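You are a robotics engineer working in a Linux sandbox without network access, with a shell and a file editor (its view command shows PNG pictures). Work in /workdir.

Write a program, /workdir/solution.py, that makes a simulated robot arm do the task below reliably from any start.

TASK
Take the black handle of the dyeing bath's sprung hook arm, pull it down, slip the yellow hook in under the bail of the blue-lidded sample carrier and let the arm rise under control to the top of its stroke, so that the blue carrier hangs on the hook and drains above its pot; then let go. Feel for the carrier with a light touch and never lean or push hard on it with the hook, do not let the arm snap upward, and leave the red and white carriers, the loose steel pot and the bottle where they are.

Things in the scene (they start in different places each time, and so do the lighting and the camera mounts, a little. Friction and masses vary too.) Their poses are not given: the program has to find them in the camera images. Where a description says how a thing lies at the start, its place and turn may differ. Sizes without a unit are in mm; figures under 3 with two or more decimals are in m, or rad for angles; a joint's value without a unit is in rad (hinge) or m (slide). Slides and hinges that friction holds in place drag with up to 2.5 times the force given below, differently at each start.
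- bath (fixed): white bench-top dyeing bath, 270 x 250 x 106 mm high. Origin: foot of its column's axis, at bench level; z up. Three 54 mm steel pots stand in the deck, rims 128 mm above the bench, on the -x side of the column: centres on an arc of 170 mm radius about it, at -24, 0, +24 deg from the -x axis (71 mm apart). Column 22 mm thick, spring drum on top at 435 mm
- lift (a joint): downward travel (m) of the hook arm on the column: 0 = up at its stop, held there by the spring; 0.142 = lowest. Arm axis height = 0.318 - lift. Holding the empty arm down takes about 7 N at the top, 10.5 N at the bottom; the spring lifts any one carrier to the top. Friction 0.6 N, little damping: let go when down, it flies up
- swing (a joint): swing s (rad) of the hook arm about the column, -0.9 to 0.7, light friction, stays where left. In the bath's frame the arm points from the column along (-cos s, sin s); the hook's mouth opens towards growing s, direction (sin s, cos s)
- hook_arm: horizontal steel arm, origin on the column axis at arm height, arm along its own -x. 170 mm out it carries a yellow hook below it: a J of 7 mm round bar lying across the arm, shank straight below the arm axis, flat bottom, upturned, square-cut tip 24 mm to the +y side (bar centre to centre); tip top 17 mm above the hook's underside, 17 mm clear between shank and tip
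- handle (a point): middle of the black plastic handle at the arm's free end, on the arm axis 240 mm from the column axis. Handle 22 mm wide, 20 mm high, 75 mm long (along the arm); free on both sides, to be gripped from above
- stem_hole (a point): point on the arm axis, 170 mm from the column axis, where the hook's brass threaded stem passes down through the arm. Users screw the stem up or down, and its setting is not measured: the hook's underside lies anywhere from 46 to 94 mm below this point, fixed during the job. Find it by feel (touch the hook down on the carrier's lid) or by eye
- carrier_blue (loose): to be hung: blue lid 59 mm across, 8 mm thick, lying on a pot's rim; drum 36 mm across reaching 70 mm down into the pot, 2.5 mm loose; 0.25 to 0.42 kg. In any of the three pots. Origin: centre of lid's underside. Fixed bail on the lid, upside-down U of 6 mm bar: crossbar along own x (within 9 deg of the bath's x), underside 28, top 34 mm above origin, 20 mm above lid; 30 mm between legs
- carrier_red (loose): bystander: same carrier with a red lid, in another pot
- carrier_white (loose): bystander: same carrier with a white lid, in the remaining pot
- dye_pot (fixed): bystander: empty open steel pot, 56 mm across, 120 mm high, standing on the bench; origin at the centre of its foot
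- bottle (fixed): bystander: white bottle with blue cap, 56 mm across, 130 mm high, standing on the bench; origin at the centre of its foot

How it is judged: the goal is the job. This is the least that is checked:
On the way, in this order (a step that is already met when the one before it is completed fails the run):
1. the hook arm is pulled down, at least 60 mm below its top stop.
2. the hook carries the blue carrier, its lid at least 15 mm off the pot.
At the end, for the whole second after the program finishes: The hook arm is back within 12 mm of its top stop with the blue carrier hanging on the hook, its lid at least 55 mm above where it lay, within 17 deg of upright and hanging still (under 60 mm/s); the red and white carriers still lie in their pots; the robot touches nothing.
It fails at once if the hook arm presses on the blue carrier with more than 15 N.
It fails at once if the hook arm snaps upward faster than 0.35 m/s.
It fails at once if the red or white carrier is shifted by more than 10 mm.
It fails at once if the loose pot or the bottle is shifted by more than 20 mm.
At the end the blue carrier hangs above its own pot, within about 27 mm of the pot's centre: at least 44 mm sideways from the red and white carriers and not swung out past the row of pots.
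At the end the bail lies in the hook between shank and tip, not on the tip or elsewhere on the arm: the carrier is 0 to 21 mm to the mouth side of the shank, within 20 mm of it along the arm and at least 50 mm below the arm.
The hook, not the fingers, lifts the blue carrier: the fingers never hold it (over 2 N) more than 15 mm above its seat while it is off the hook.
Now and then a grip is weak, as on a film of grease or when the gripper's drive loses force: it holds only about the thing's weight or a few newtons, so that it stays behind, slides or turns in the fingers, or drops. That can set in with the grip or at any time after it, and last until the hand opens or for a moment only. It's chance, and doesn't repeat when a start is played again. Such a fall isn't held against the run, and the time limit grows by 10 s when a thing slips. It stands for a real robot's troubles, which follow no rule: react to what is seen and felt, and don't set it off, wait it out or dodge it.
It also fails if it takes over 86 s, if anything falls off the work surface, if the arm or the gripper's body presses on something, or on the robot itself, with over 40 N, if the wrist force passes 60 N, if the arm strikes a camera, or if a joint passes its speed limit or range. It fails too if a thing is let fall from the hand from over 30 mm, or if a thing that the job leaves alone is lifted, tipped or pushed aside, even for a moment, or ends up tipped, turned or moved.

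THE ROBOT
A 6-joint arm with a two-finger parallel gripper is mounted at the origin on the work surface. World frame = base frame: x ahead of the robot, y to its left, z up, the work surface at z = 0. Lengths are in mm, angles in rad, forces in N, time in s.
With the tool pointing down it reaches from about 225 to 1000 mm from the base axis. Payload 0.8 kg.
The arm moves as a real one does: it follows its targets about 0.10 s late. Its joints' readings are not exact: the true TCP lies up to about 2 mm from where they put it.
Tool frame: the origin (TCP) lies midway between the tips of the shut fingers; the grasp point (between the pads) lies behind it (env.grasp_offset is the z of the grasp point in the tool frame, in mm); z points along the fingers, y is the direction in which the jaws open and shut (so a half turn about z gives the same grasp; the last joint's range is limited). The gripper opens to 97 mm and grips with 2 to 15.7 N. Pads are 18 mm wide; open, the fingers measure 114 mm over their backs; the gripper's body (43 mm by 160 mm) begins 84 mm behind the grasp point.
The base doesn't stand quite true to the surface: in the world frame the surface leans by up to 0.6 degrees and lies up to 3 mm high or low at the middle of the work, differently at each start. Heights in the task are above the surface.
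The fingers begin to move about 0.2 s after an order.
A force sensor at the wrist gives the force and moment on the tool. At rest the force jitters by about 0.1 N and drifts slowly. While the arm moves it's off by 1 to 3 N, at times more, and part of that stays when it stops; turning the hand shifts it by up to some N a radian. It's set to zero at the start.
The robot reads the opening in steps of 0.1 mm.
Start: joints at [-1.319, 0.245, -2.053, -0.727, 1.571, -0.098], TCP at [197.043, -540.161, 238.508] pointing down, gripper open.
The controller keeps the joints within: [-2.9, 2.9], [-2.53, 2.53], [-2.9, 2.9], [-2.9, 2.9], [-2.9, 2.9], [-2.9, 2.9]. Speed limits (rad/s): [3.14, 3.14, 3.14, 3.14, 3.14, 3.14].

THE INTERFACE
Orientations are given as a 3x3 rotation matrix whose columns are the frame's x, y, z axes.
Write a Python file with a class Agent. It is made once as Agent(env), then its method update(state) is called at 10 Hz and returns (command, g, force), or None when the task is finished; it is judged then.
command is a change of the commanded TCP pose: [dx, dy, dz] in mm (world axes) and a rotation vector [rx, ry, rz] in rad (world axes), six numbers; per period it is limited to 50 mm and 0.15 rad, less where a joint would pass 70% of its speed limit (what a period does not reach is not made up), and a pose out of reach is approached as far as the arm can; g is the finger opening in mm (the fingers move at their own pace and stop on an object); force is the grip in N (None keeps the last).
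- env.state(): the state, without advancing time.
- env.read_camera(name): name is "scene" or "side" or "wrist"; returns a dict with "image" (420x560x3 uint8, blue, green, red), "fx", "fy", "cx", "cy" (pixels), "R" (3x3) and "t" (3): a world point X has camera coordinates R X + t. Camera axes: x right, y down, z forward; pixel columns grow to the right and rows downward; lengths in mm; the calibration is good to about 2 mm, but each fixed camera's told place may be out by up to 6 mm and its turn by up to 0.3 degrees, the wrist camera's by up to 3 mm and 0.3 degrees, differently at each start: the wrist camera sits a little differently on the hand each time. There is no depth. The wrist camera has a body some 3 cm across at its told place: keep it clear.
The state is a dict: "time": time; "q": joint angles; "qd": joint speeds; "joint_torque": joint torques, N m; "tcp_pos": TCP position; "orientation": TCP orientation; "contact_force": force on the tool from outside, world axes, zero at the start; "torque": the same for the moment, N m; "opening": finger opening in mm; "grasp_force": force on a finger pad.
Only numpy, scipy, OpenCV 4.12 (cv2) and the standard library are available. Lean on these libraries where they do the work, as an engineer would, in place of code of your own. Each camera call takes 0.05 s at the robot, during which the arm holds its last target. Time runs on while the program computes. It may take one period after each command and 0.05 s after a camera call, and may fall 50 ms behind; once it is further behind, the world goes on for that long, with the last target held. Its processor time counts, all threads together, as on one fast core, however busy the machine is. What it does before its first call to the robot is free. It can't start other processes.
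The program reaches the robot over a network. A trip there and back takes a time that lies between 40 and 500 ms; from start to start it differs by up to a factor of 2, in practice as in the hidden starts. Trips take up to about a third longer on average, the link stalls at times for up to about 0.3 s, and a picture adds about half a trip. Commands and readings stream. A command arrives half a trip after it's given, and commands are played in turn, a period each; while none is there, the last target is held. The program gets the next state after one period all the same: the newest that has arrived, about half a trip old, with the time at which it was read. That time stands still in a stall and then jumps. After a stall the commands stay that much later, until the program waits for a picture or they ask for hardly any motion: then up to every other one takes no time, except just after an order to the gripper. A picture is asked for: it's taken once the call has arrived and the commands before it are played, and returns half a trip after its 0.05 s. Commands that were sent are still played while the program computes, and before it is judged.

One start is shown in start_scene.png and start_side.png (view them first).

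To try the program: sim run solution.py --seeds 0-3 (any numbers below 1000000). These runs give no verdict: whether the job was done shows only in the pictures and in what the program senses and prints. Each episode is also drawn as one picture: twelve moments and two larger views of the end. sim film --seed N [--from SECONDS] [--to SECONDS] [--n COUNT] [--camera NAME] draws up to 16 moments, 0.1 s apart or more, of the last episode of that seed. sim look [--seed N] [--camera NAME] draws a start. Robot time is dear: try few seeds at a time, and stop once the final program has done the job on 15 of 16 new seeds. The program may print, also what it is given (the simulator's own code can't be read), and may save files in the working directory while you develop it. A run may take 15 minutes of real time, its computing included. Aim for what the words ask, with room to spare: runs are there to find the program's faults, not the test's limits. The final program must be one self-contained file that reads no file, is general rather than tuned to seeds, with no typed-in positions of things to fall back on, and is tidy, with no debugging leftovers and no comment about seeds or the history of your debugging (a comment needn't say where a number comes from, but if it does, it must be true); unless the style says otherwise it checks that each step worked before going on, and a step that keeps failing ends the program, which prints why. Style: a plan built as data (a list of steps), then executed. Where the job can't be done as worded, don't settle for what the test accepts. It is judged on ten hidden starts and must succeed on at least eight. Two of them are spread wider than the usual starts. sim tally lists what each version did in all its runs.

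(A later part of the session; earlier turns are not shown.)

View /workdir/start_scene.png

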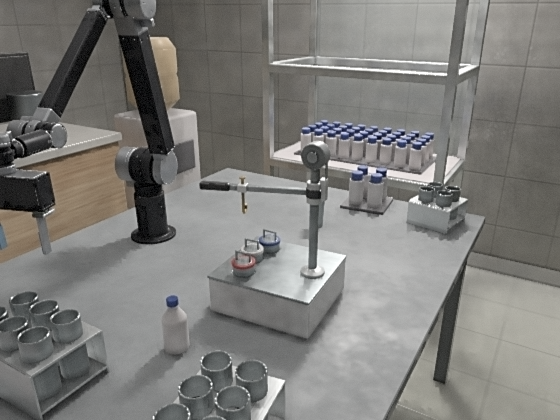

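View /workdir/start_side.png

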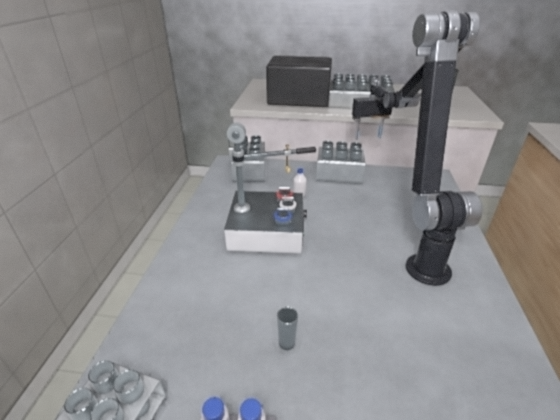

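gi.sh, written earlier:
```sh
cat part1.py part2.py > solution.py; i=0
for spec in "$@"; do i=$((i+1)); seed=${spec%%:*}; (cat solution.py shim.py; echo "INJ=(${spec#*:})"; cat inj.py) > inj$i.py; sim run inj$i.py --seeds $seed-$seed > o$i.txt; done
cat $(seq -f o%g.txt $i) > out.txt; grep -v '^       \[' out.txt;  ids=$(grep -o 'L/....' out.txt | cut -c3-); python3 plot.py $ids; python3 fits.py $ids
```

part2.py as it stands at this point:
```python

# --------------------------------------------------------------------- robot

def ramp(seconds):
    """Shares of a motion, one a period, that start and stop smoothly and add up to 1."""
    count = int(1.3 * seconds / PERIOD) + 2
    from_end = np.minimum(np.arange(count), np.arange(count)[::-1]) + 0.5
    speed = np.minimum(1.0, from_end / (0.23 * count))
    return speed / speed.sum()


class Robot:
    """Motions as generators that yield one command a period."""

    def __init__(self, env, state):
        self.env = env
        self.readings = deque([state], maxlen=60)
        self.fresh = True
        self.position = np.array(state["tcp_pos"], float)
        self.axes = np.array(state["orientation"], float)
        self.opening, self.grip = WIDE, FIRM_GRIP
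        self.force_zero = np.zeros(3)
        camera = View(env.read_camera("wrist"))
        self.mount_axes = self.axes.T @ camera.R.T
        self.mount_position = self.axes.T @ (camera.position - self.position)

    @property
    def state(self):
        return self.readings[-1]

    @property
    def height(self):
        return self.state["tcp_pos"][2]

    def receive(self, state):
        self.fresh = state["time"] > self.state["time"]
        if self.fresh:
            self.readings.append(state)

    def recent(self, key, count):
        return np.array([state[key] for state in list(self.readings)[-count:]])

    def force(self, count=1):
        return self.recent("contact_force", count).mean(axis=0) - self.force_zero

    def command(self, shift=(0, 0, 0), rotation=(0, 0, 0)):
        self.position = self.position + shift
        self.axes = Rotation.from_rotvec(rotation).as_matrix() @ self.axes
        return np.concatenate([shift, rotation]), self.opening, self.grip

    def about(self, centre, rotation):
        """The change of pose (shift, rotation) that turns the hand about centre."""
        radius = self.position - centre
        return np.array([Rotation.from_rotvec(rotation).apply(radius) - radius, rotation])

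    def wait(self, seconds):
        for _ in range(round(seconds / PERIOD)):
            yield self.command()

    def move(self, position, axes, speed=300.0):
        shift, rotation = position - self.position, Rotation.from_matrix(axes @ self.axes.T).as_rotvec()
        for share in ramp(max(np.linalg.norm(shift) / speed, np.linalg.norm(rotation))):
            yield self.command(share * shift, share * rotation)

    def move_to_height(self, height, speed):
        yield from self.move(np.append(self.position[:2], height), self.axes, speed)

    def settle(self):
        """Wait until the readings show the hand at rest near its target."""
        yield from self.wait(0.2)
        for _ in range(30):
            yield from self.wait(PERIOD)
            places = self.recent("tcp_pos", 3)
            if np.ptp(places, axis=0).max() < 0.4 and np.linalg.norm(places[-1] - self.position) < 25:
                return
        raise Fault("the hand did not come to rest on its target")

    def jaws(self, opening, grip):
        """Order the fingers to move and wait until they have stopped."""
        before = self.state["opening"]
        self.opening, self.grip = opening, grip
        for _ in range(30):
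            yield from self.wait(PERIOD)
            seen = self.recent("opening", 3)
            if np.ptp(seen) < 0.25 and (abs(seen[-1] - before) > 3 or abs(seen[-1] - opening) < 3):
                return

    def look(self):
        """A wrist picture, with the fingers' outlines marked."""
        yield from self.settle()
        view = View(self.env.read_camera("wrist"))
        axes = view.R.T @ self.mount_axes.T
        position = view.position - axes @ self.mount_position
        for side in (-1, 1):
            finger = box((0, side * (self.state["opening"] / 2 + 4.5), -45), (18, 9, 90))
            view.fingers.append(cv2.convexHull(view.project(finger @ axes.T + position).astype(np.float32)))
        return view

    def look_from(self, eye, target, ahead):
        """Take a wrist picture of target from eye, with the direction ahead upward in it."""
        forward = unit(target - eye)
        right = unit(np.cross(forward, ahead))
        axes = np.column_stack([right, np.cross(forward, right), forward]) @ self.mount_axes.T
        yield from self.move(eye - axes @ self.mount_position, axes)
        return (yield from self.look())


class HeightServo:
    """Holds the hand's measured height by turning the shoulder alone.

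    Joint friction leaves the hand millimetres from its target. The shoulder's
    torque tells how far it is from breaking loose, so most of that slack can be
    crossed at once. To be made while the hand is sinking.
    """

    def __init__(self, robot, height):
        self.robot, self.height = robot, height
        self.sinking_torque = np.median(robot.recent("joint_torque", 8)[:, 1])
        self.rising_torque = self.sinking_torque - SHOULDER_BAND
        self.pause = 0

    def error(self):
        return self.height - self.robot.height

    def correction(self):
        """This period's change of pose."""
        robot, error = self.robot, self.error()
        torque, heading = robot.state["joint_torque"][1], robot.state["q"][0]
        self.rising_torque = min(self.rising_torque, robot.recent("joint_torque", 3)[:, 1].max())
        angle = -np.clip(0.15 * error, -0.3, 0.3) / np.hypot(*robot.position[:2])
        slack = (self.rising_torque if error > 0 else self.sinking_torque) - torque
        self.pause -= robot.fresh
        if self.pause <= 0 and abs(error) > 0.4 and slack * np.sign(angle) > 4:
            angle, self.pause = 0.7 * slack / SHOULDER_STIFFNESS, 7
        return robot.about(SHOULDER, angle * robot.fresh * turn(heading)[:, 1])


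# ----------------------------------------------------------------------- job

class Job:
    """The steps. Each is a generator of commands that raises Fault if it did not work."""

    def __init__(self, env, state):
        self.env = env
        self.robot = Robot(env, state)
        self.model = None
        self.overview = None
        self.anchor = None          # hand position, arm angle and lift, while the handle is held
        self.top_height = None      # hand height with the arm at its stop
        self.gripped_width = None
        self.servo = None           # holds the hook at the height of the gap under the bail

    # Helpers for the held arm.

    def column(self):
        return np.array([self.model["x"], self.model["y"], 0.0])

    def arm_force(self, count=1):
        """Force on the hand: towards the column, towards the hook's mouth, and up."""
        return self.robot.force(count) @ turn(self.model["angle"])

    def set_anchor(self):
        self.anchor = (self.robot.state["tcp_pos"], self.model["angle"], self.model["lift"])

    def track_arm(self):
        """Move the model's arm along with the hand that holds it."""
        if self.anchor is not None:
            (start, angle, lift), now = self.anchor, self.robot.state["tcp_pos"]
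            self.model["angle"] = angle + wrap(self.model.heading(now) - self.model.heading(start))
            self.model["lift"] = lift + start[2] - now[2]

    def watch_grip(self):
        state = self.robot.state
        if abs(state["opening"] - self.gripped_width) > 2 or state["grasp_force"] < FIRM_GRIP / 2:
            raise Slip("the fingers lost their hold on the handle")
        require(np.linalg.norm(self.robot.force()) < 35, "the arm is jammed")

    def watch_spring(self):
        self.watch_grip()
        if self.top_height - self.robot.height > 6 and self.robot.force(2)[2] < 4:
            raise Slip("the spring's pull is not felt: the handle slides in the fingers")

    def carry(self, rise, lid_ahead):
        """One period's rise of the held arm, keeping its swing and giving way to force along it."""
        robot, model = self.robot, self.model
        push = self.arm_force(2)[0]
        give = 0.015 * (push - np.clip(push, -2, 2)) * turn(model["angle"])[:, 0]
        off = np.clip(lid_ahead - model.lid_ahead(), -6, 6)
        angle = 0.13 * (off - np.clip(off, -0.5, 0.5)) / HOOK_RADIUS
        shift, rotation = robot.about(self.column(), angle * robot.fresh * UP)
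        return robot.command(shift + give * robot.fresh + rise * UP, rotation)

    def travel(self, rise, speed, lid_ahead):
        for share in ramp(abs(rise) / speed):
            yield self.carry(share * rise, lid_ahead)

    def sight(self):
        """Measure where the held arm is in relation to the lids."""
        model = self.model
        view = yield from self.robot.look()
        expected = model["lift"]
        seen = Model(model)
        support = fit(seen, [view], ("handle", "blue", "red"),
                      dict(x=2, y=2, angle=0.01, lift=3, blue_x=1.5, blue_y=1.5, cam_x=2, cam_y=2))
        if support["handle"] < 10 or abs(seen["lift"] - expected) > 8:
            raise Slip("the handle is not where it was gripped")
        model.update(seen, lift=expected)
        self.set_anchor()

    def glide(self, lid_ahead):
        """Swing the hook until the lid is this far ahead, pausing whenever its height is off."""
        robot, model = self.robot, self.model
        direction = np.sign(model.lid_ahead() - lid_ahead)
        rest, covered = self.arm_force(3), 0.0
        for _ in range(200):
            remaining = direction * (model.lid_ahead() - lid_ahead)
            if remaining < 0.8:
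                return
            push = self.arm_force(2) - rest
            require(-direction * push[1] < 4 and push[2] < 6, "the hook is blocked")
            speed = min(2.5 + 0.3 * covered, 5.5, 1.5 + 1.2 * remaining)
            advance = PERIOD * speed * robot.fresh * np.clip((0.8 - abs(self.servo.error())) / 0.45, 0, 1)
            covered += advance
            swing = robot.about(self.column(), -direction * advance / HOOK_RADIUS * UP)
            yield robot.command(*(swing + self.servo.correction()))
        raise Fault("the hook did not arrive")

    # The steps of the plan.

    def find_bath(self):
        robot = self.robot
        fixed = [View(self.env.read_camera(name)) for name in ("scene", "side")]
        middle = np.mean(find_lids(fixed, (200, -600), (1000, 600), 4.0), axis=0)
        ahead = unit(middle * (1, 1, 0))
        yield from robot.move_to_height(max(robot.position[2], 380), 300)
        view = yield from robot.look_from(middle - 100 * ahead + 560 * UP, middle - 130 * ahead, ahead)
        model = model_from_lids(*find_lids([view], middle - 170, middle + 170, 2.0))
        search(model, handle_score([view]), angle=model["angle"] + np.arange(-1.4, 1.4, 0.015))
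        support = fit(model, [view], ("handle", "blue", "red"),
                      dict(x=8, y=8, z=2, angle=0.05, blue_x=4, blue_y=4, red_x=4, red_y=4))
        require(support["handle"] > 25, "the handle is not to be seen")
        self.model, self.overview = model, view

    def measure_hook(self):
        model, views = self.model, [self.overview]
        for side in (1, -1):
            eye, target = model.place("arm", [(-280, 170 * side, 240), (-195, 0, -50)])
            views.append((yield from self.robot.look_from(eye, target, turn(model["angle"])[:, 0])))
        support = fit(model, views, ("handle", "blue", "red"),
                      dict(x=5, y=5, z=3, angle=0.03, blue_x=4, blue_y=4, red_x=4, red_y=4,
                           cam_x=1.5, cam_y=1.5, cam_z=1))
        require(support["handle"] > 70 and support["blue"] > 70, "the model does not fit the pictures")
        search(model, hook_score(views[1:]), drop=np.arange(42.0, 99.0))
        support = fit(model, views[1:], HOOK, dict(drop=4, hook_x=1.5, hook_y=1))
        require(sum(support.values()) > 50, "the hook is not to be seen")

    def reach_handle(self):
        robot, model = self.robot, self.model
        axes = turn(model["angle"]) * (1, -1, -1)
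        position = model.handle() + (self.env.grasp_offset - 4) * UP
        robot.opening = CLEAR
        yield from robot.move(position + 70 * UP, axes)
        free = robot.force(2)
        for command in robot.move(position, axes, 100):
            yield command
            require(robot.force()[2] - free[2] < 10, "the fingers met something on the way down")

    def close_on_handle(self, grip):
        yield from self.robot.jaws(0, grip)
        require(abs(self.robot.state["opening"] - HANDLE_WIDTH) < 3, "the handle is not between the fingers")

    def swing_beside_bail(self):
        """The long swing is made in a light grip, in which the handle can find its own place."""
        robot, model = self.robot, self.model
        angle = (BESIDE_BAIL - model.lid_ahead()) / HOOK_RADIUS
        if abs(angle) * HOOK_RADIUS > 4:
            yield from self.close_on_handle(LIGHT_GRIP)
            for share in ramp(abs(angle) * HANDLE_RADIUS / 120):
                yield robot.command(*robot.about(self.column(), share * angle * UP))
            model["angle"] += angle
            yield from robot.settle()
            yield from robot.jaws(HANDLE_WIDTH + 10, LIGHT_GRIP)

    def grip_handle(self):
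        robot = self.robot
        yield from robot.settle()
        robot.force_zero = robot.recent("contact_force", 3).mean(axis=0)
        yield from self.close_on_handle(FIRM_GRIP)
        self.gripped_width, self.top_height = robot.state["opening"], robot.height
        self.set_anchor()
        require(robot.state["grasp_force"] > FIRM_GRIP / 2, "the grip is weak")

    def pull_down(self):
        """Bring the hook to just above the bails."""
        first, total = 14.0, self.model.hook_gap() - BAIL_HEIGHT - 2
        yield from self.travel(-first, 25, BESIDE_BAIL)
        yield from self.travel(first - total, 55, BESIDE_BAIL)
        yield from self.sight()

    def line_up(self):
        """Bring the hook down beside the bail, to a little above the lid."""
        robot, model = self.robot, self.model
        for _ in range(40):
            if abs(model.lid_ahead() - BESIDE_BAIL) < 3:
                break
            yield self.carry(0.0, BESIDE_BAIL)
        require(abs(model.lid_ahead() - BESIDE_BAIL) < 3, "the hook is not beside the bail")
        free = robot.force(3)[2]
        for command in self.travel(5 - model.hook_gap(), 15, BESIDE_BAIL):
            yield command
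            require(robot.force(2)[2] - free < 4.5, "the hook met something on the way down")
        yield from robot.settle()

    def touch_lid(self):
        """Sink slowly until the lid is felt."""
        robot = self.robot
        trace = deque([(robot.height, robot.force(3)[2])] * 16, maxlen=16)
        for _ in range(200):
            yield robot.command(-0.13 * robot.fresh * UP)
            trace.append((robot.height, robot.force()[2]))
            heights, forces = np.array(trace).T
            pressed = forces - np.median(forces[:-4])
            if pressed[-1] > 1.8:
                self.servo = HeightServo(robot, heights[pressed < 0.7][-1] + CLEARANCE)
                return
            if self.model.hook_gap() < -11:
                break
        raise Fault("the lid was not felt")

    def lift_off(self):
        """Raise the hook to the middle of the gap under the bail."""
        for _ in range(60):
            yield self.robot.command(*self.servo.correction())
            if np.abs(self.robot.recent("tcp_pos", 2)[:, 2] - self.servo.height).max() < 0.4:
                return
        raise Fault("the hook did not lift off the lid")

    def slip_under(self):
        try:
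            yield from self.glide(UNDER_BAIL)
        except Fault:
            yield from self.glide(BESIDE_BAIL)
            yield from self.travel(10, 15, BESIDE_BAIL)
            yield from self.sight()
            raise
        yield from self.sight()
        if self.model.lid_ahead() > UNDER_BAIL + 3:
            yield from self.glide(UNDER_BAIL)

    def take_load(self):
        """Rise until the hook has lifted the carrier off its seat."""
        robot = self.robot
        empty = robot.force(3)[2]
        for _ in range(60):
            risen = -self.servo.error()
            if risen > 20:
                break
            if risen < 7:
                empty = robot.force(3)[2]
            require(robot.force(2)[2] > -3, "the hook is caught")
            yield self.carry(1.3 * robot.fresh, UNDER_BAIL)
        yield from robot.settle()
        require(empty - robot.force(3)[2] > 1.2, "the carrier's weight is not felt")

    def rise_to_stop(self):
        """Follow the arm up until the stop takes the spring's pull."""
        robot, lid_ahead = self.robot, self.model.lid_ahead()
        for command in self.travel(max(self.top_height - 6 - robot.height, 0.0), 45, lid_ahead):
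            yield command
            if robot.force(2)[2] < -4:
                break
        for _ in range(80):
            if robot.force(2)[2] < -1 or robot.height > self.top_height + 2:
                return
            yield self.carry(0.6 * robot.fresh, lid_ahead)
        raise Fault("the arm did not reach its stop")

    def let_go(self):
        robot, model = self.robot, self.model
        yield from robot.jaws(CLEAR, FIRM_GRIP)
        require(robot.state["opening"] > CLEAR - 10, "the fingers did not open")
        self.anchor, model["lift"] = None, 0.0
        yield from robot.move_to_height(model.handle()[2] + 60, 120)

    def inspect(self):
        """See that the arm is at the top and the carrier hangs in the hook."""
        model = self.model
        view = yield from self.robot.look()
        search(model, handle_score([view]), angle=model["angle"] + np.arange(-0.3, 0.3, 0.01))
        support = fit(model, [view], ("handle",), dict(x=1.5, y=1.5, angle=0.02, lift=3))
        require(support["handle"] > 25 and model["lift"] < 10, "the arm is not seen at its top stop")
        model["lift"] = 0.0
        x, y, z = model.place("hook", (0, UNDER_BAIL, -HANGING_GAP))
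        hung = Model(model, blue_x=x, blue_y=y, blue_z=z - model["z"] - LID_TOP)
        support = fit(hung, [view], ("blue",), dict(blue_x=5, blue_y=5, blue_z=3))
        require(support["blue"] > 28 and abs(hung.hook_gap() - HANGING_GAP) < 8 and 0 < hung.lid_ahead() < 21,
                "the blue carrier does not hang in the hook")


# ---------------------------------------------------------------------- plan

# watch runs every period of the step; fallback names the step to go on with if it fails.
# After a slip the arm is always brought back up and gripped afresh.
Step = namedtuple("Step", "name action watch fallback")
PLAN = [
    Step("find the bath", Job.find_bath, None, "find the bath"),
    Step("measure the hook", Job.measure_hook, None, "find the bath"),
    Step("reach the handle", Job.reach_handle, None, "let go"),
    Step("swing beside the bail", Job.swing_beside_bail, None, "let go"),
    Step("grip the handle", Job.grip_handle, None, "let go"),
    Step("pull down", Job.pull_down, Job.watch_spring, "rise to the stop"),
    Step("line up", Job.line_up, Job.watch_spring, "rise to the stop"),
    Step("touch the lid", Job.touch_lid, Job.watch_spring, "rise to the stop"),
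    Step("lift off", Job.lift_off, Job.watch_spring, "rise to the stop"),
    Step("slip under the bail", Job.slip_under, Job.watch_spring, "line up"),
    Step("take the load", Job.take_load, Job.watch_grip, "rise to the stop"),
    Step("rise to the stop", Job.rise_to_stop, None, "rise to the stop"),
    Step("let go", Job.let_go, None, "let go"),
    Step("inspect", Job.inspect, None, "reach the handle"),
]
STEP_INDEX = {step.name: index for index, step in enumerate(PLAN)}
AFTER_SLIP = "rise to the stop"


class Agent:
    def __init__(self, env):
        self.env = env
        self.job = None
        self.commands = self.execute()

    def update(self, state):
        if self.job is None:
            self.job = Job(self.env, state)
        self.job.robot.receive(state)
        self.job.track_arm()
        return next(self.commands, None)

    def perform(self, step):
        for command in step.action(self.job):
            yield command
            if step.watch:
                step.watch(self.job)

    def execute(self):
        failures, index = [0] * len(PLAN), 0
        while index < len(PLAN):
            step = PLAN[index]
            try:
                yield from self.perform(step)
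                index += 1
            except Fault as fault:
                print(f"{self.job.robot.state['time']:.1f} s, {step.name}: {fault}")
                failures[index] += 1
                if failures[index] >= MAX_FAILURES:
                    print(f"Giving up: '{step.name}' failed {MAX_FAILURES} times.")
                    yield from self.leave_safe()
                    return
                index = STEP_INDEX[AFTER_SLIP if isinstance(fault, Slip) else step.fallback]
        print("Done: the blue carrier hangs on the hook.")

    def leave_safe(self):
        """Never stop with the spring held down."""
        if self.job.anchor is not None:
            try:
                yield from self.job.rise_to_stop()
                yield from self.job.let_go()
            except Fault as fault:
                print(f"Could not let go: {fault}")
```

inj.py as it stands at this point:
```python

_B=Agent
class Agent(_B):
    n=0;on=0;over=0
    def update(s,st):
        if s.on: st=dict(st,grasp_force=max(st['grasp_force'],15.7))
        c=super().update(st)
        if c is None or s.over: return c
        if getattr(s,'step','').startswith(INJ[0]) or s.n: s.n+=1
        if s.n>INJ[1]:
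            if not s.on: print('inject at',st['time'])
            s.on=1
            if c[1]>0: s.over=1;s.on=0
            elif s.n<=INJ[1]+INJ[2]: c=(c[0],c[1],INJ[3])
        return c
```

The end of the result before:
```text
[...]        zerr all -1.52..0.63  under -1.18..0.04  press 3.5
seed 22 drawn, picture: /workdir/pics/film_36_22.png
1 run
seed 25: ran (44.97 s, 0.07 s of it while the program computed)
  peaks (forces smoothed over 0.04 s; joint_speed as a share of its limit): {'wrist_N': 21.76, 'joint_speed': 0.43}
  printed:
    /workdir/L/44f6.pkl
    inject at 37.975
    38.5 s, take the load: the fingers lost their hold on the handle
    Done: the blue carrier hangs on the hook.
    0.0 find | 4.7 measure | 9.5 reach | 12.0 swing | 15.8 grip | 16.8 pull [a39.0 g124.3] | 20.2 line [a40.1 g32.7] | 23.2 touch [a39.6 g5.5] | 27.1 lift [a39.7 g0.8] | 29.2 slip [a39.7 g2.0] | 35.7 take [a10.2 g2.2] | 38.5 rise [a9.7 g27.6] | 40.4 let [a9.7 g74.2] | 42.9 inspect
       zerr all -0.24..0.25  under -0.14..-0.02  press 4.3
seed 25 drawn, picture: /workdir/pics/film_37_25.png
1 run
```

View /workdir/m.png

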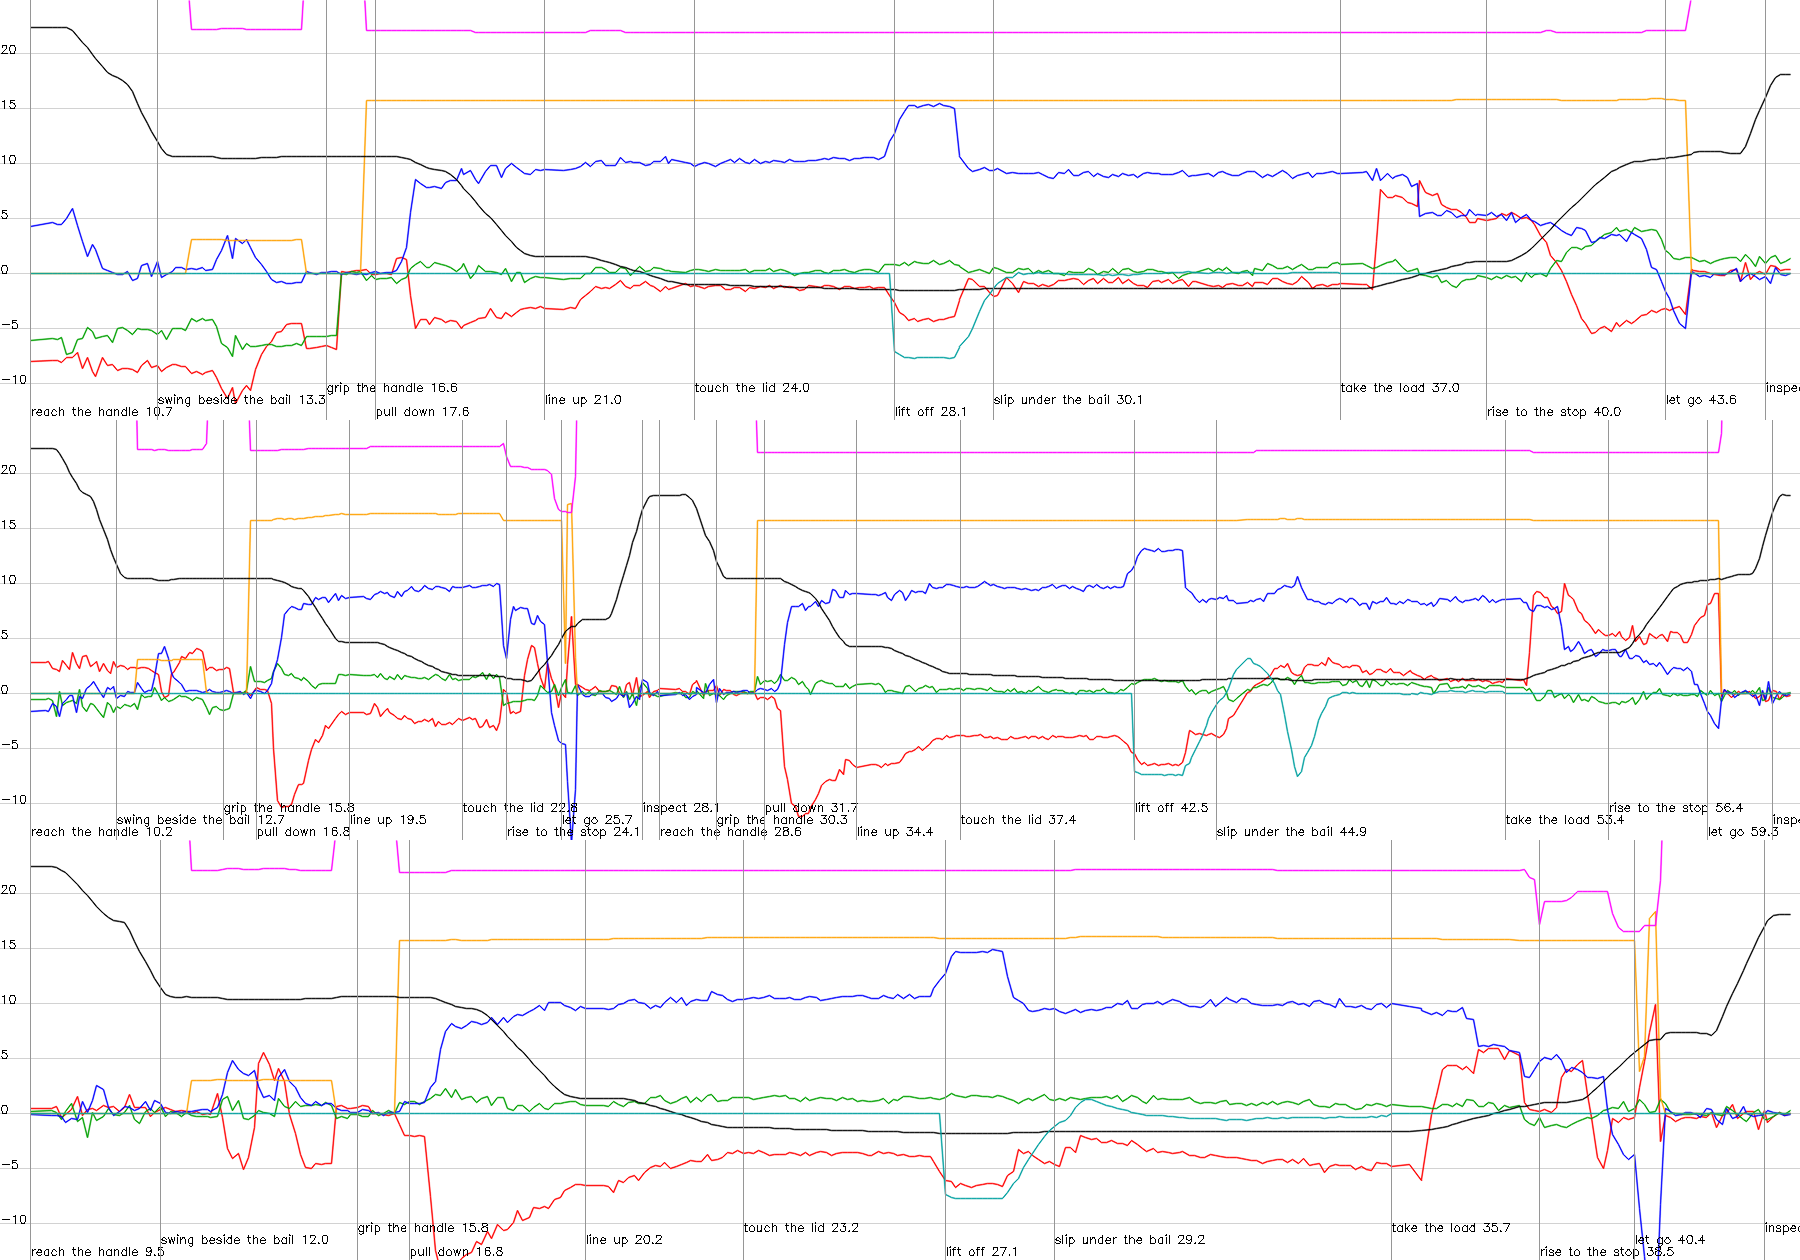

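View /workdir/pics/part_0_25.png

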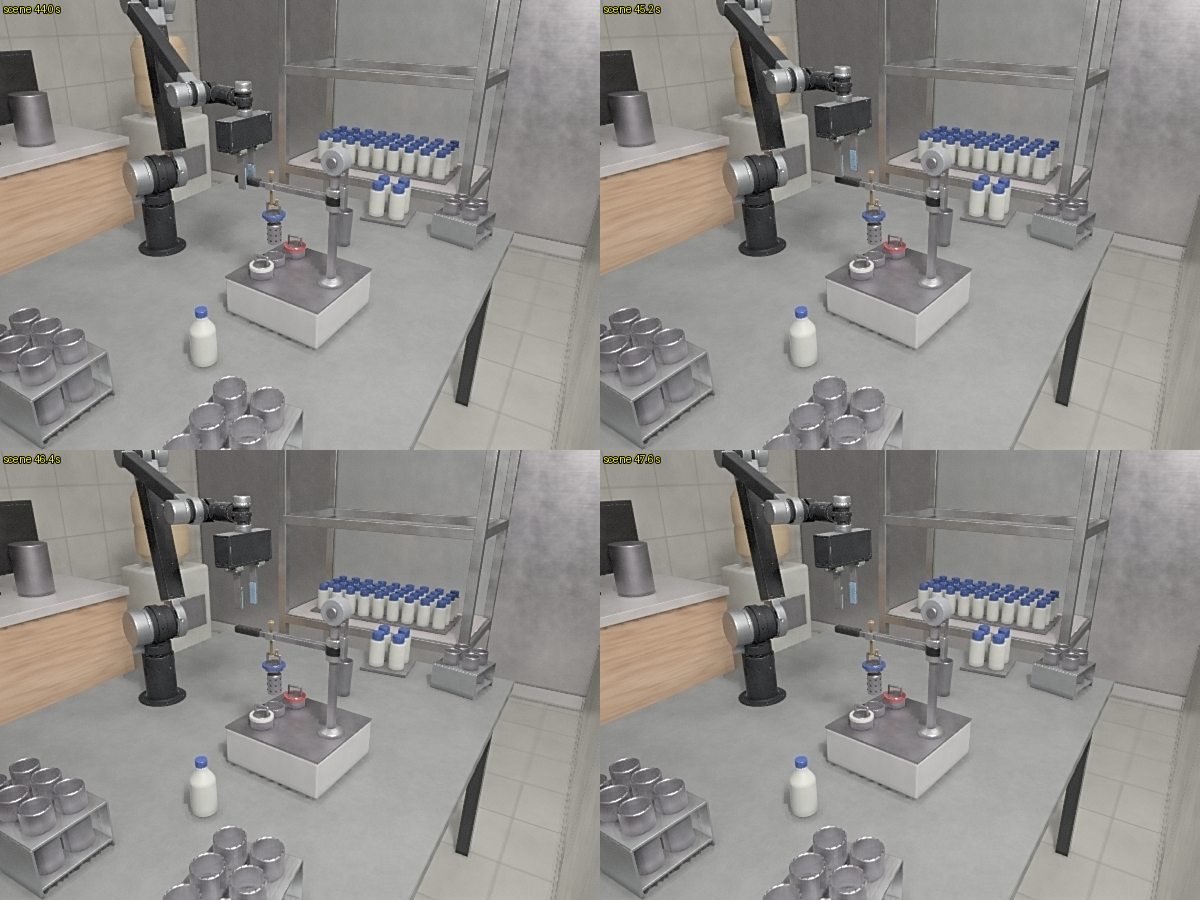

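```bash
cd /workdir; python3 - <<'E'
s=open('part2.py').read()
def rep(a,b,new):
    global s
    i=s.index(a);j=s.index(b,i);s=s[:i]+new+s[j:]
s=s.replace('''    def correction(self):
        """This period's change of pose."""''','''    def correction(self, outward=False):
        """This period's change of pose.

        A swing away from the robot turns the shoulder as sinking does, one towards
        it as rising does; slack is crossed against that only for a large error.
        """''')
s=s.replace('''        if self.pause <= 0 and abs(error) > 0.4 and''','''        tolerance = 0.25 if outward == (error < 0) else 0.75
        if self.pause <= 0 and abs(error) > tolerance and''')
s=s.replace("(swing + self.servo.correction())","(swing + self.servo.correction(outward))")
s=s.replace("            swing = robot.about(self.column(), -direction","            outward = direction * turn(model[\"angle\"])[:, 1] @ robot.position > 0\n            swing = robot.about(self.column(), -direction")
rep('    def watch_grip','    def watch_spring','''    def grip_holds(self):
        state = self.robot.state
        return abs(state["opening"] - self.gripped_width) < 1.5 and state["grasp_force"] > FIRM_GRIP / 2

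    def watch_grip(self):
        if not self.grip_holds():
            raise Slip("the fingers lost their hold on the handle")
        require(np.linalg.norm(self.robot.force()) < 35, "the arm is jammed")

''')
s=s.replace('require(robot.state["grasp_force"] > FIRM_GRIP / 2, "the grip is weak")','require(self.grip_holds(), "the grip is weak")')
rep('    def rise_to_stop','    def let_go','''    def rise_to_stop(self):
        """Follow the arm up until the stop takes the spring's pull.

        The last part is slow, and so is all of it once the handle has slid up the fingers.
        """
        robot, lid_ahead = self.robot, self.model.lid_ahead()
        for share in ramp(max(self.top_height - 6 - robot.height, 0.0) / 45) * (self.top_height - 6 - robot.height):
            if not self.grip_holds() or robot.force(2)[2] < 0.5:
                break
            yield self.carry(max(share, 0.0), lid_ahead)
        for _ in range(150):
            left = self.top_height + 2 - robot.height
            if left < 0 or robot.force(2)[2] < -1:
                return
            yield self.carry((1.5 if left > 22 else 0.6) * robot.fresh, lid_ahead)
        raise Fault("the arm did not reach its stop")

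'''.replace('''        for share in ramp(max(self.top_height - 6 - robot.height, 0.0) / 45) * (self.top_height - 6 - robot.height):
''','''        distance = max(self.top_height - 6 - robot.height, 0.0)
        for share in ramp(distance / 45):
''').replace("max(share, 0.0)","share * distance"))
s=s.replace("yield from robot.jaws(CLEAR, FIRM_GRIP)","yield from robot.jaws(CLEAR, LIGHT_GRIP)")
s=s.replace('''                "the blue carrier does not hang in the hook")
''','''                "the blue carrier does not hang in the hook")
        self.model = hung

    def see_still(self):
        before = self.model.frame("blue")[1]
        view = yield from self.robot.look()
        fit(self.model, [view], ("blue",), dict(blue_x=5, blue_y=5))
        if np.linalg.norm(self.model.frame("blue")[1] - before) > 1.5:
            yield from self.robot.wait(2.0)
            raise Fault("the carrier is swinging")
''')
s=s.replace('''"reach the handle"),
]''','''"reach the handle"),
    Step("see it hang still", Job.see_still, None, "see it hang still"),
]''')
open('part2.py','w').write(s)
s=open('inj.py').read()
s=s.replace("if c[1]>0: s.over","if c[1]>40: s.over")
s+='''
if INJ[0]=='high':
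    _H=HeightServo
    class HeightServo(_H):
        k=0
        def __init__(s,r,h): super().__init__(r,h+(INJ[1] if HeightServo.k==0 else 0));HeightServo.k+=1
'''
open('inj.py','w').write(s)
s=open('shim.py').read()
s=s.replace("round(m['hook_x'],1))","round(m['hook_x'],1),'dblue %.1f'%np.hypot(m['blue_x']-b['blue_x'],m['blue_y']-b['blue_y']))")
open('shim.py','w').write(s)
E
bash gi.sh "20:'pull',0,999,2" "21:'high',3.5,0,0" "24:'line',15,2,3" "26:'slip',35,999,2"
```

View /workdir/m.png

```text
seed 20: ran (56.01 s, 0.07 s of it while the program computed)
  peaks (forces smoothed over 0.04 s; joint_speed as a share of its limit): {'wrist_N': 14.38, 'joint_speed': 0.38}
  printed:
    /workdir/L/071e.pkl
    inject at 17.6667
    18.8 s, pull down: the spring's pull is not felt: the handle slides in the fingers
    22.1 s, inspect: the blue carrier does not hang in the hook
    Done: the blue carrier hangs on the hook.
    0.0 find | 5.2 measure | 10.7 reach | 13.3 swing | 16.7 grip | 17.7 pull [a39.0 g121.9] | 18.8 rise [a39.0 g108.6] | 19.5 let [a38.1 g108.8] | 21.6 inspect | 22.1 reach | 23.6 swing | 23.6 grip | 25.2 pull [a39.5 g121.9] | 28.6 line [a42.0 g30.6] | 31.8 touch [a39.4 g5.4] | 36.0 lift [a39.5 g0.8] | 38.1 slip [a39.5 g2.0] | 44.9 take [a10.0 g2.1] | 47.8 rise [a9.8 g26.5] | 51.3 let [a9.1 g121.0] | 53.2 inspect | 53.7 see
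       zerr all -0.21..0.05  under -0.13..-0.05  press 3.9
seed 20 drawn, picture: /workdir/pics/film_38_20.png
1 run
seed 21: ran (49.78 s)
  peaks (forces smoothed over 0.04 s; joint_speed as a share of its limit): {'wrist_N': 15.09, 'joint_speed': 0.41}
  printed:
    /workdir/L/37c9.pkl
    Done: the blue carrier hangs on the hook.
    0.0 find | 5.7 measure | 10.6 reach | 13.1 swing | 16.8 grip | 17.9 pull [a39.0 g91.0] | 20.6 line [a38.5 g34.1] | 23.9 touch [a38.6 g4.8] | 28.2 lift [a38.5 g-0.3] | 31.2 slip [a38.5 g4.5] | 38.8 take [a13.3 g5.3] | 41.9 rise [a12.2 g30.1] | 45.1 let [a12.5 g89.7] | 47.0 inspect | 47.5 see
       zerr all -0.36..1.44  under -0.36..0.17  press 3.7
seed 21 drawn, picture: /workdir/pics/film_39_21.png
1 run
seed 24: ran (64.24 s, 0.06 s of it while the program computed)
  peaks (forces smoothed over 0.04 s; joint_speed as a share of its limit): {'wrist_N': 14.21, 'joint_speed': 0.41}
  printed:
    /workdir/L/46eb.pkl
    inject at 22.4667
    23.0 s, line up: the fingers lost their hold on the handle
    30.2 s, inspect: the blue carrier does not hang in the hook
    Done: the blue carrier hangs on the hook.
    0.0 find | 5.0 measure | 10.1 reach | 12.6 swing | 16.4 grip | 17.4 pull [a39.0 g120.3] | 20.7 line [a42.2 g34.6] | 23.0 rise [a39.5 g23.4] | 26.9 let [a38.0 g62.8] | 29.7 inspect | 30.2 reach | 31.8 swing | 31.8 grip | 33.1 pull [a37.3 g120.3] | 36.5 line [a41.3 g31.1] | 39.6 touch [a39.8 g6.8] | 44.0 lift [a40.0 g1.7] | 46.5 slip [a39.9 g3.0] | 53.4 take [a9.9 g3.1] | 56.3 rise [a9.4 g26.9] | 59.6 let [a9.7 g119.8] | 61.5 inspect | 62.0 see
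       zerr all -0.21..-0.01  under -0.21..-0.01  press 3.4
seed 24 drawn, picture: /workdir/pics/film_40_24.png
1 run
seed 26: ran (62.82 s, 0.07 s of it while the program computed)
  peaks (forces smoothed over 0.04 s; joint_speed as a share of its limit): {'wrist_N': 29.92, 'joint_speed': 0.42}
  printed:
    /workdir/L/aca6.pkl
    inject at 33.1167
    33.5 s, slip under the bail: the spring's pull is not felt: the handle slides in the fingers
    38.8 s, inspect: the blue carrier does not hang in the hook
    45.5 s, pull down: the spring's pull is not felt: the handle slides in the fingers
    50.8 s, inspect: the blue carrier does not hang in the hook
    56.8 s, pull down: the handle is not where it was gripped
    61.2 s, inspect: the blue carrier does not hang in the hook
    Giving up: 'inspect' failed 3 times.
    0.0 find | 4.6 measure | 9.8 reach | 12.3 swing | 15.9 grip | 16.8 pull [a39.0 g94.0] | 19.6 line [a40.4 g31.6] | 22.7 touch [a39.5 g5.8] | 27.3 lift [a39.5 g0.5] | 29.6 slip [a39.5 g1.7] | 33.5 rise [a24.6 g1.2] | 35.6 let [a25.0 g27.4] | 38.3 inspect | 38.8 reach | 40.5 swing | 43.5 grip | 44.6 pull [a39.0 g94.0] | 45.5 rise [a39.4 g85.7] | 48.3 let [a39.1 g94.5] | 50.3 inspect | 50.8 reach | 52.4 swing | 52.4 grip | 53.8 pull [a39.3 g94.0] | 56.8 rise [a41.2 g39.6] | 58.5 let [a39.1 g65.2] | 60.7 inspect
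       zerr all -0.49..0.09  under -0.49..0.02  press 4.0
seed 26 drawn, picture: /workdir/pics/film_41_26.png
1 run
```

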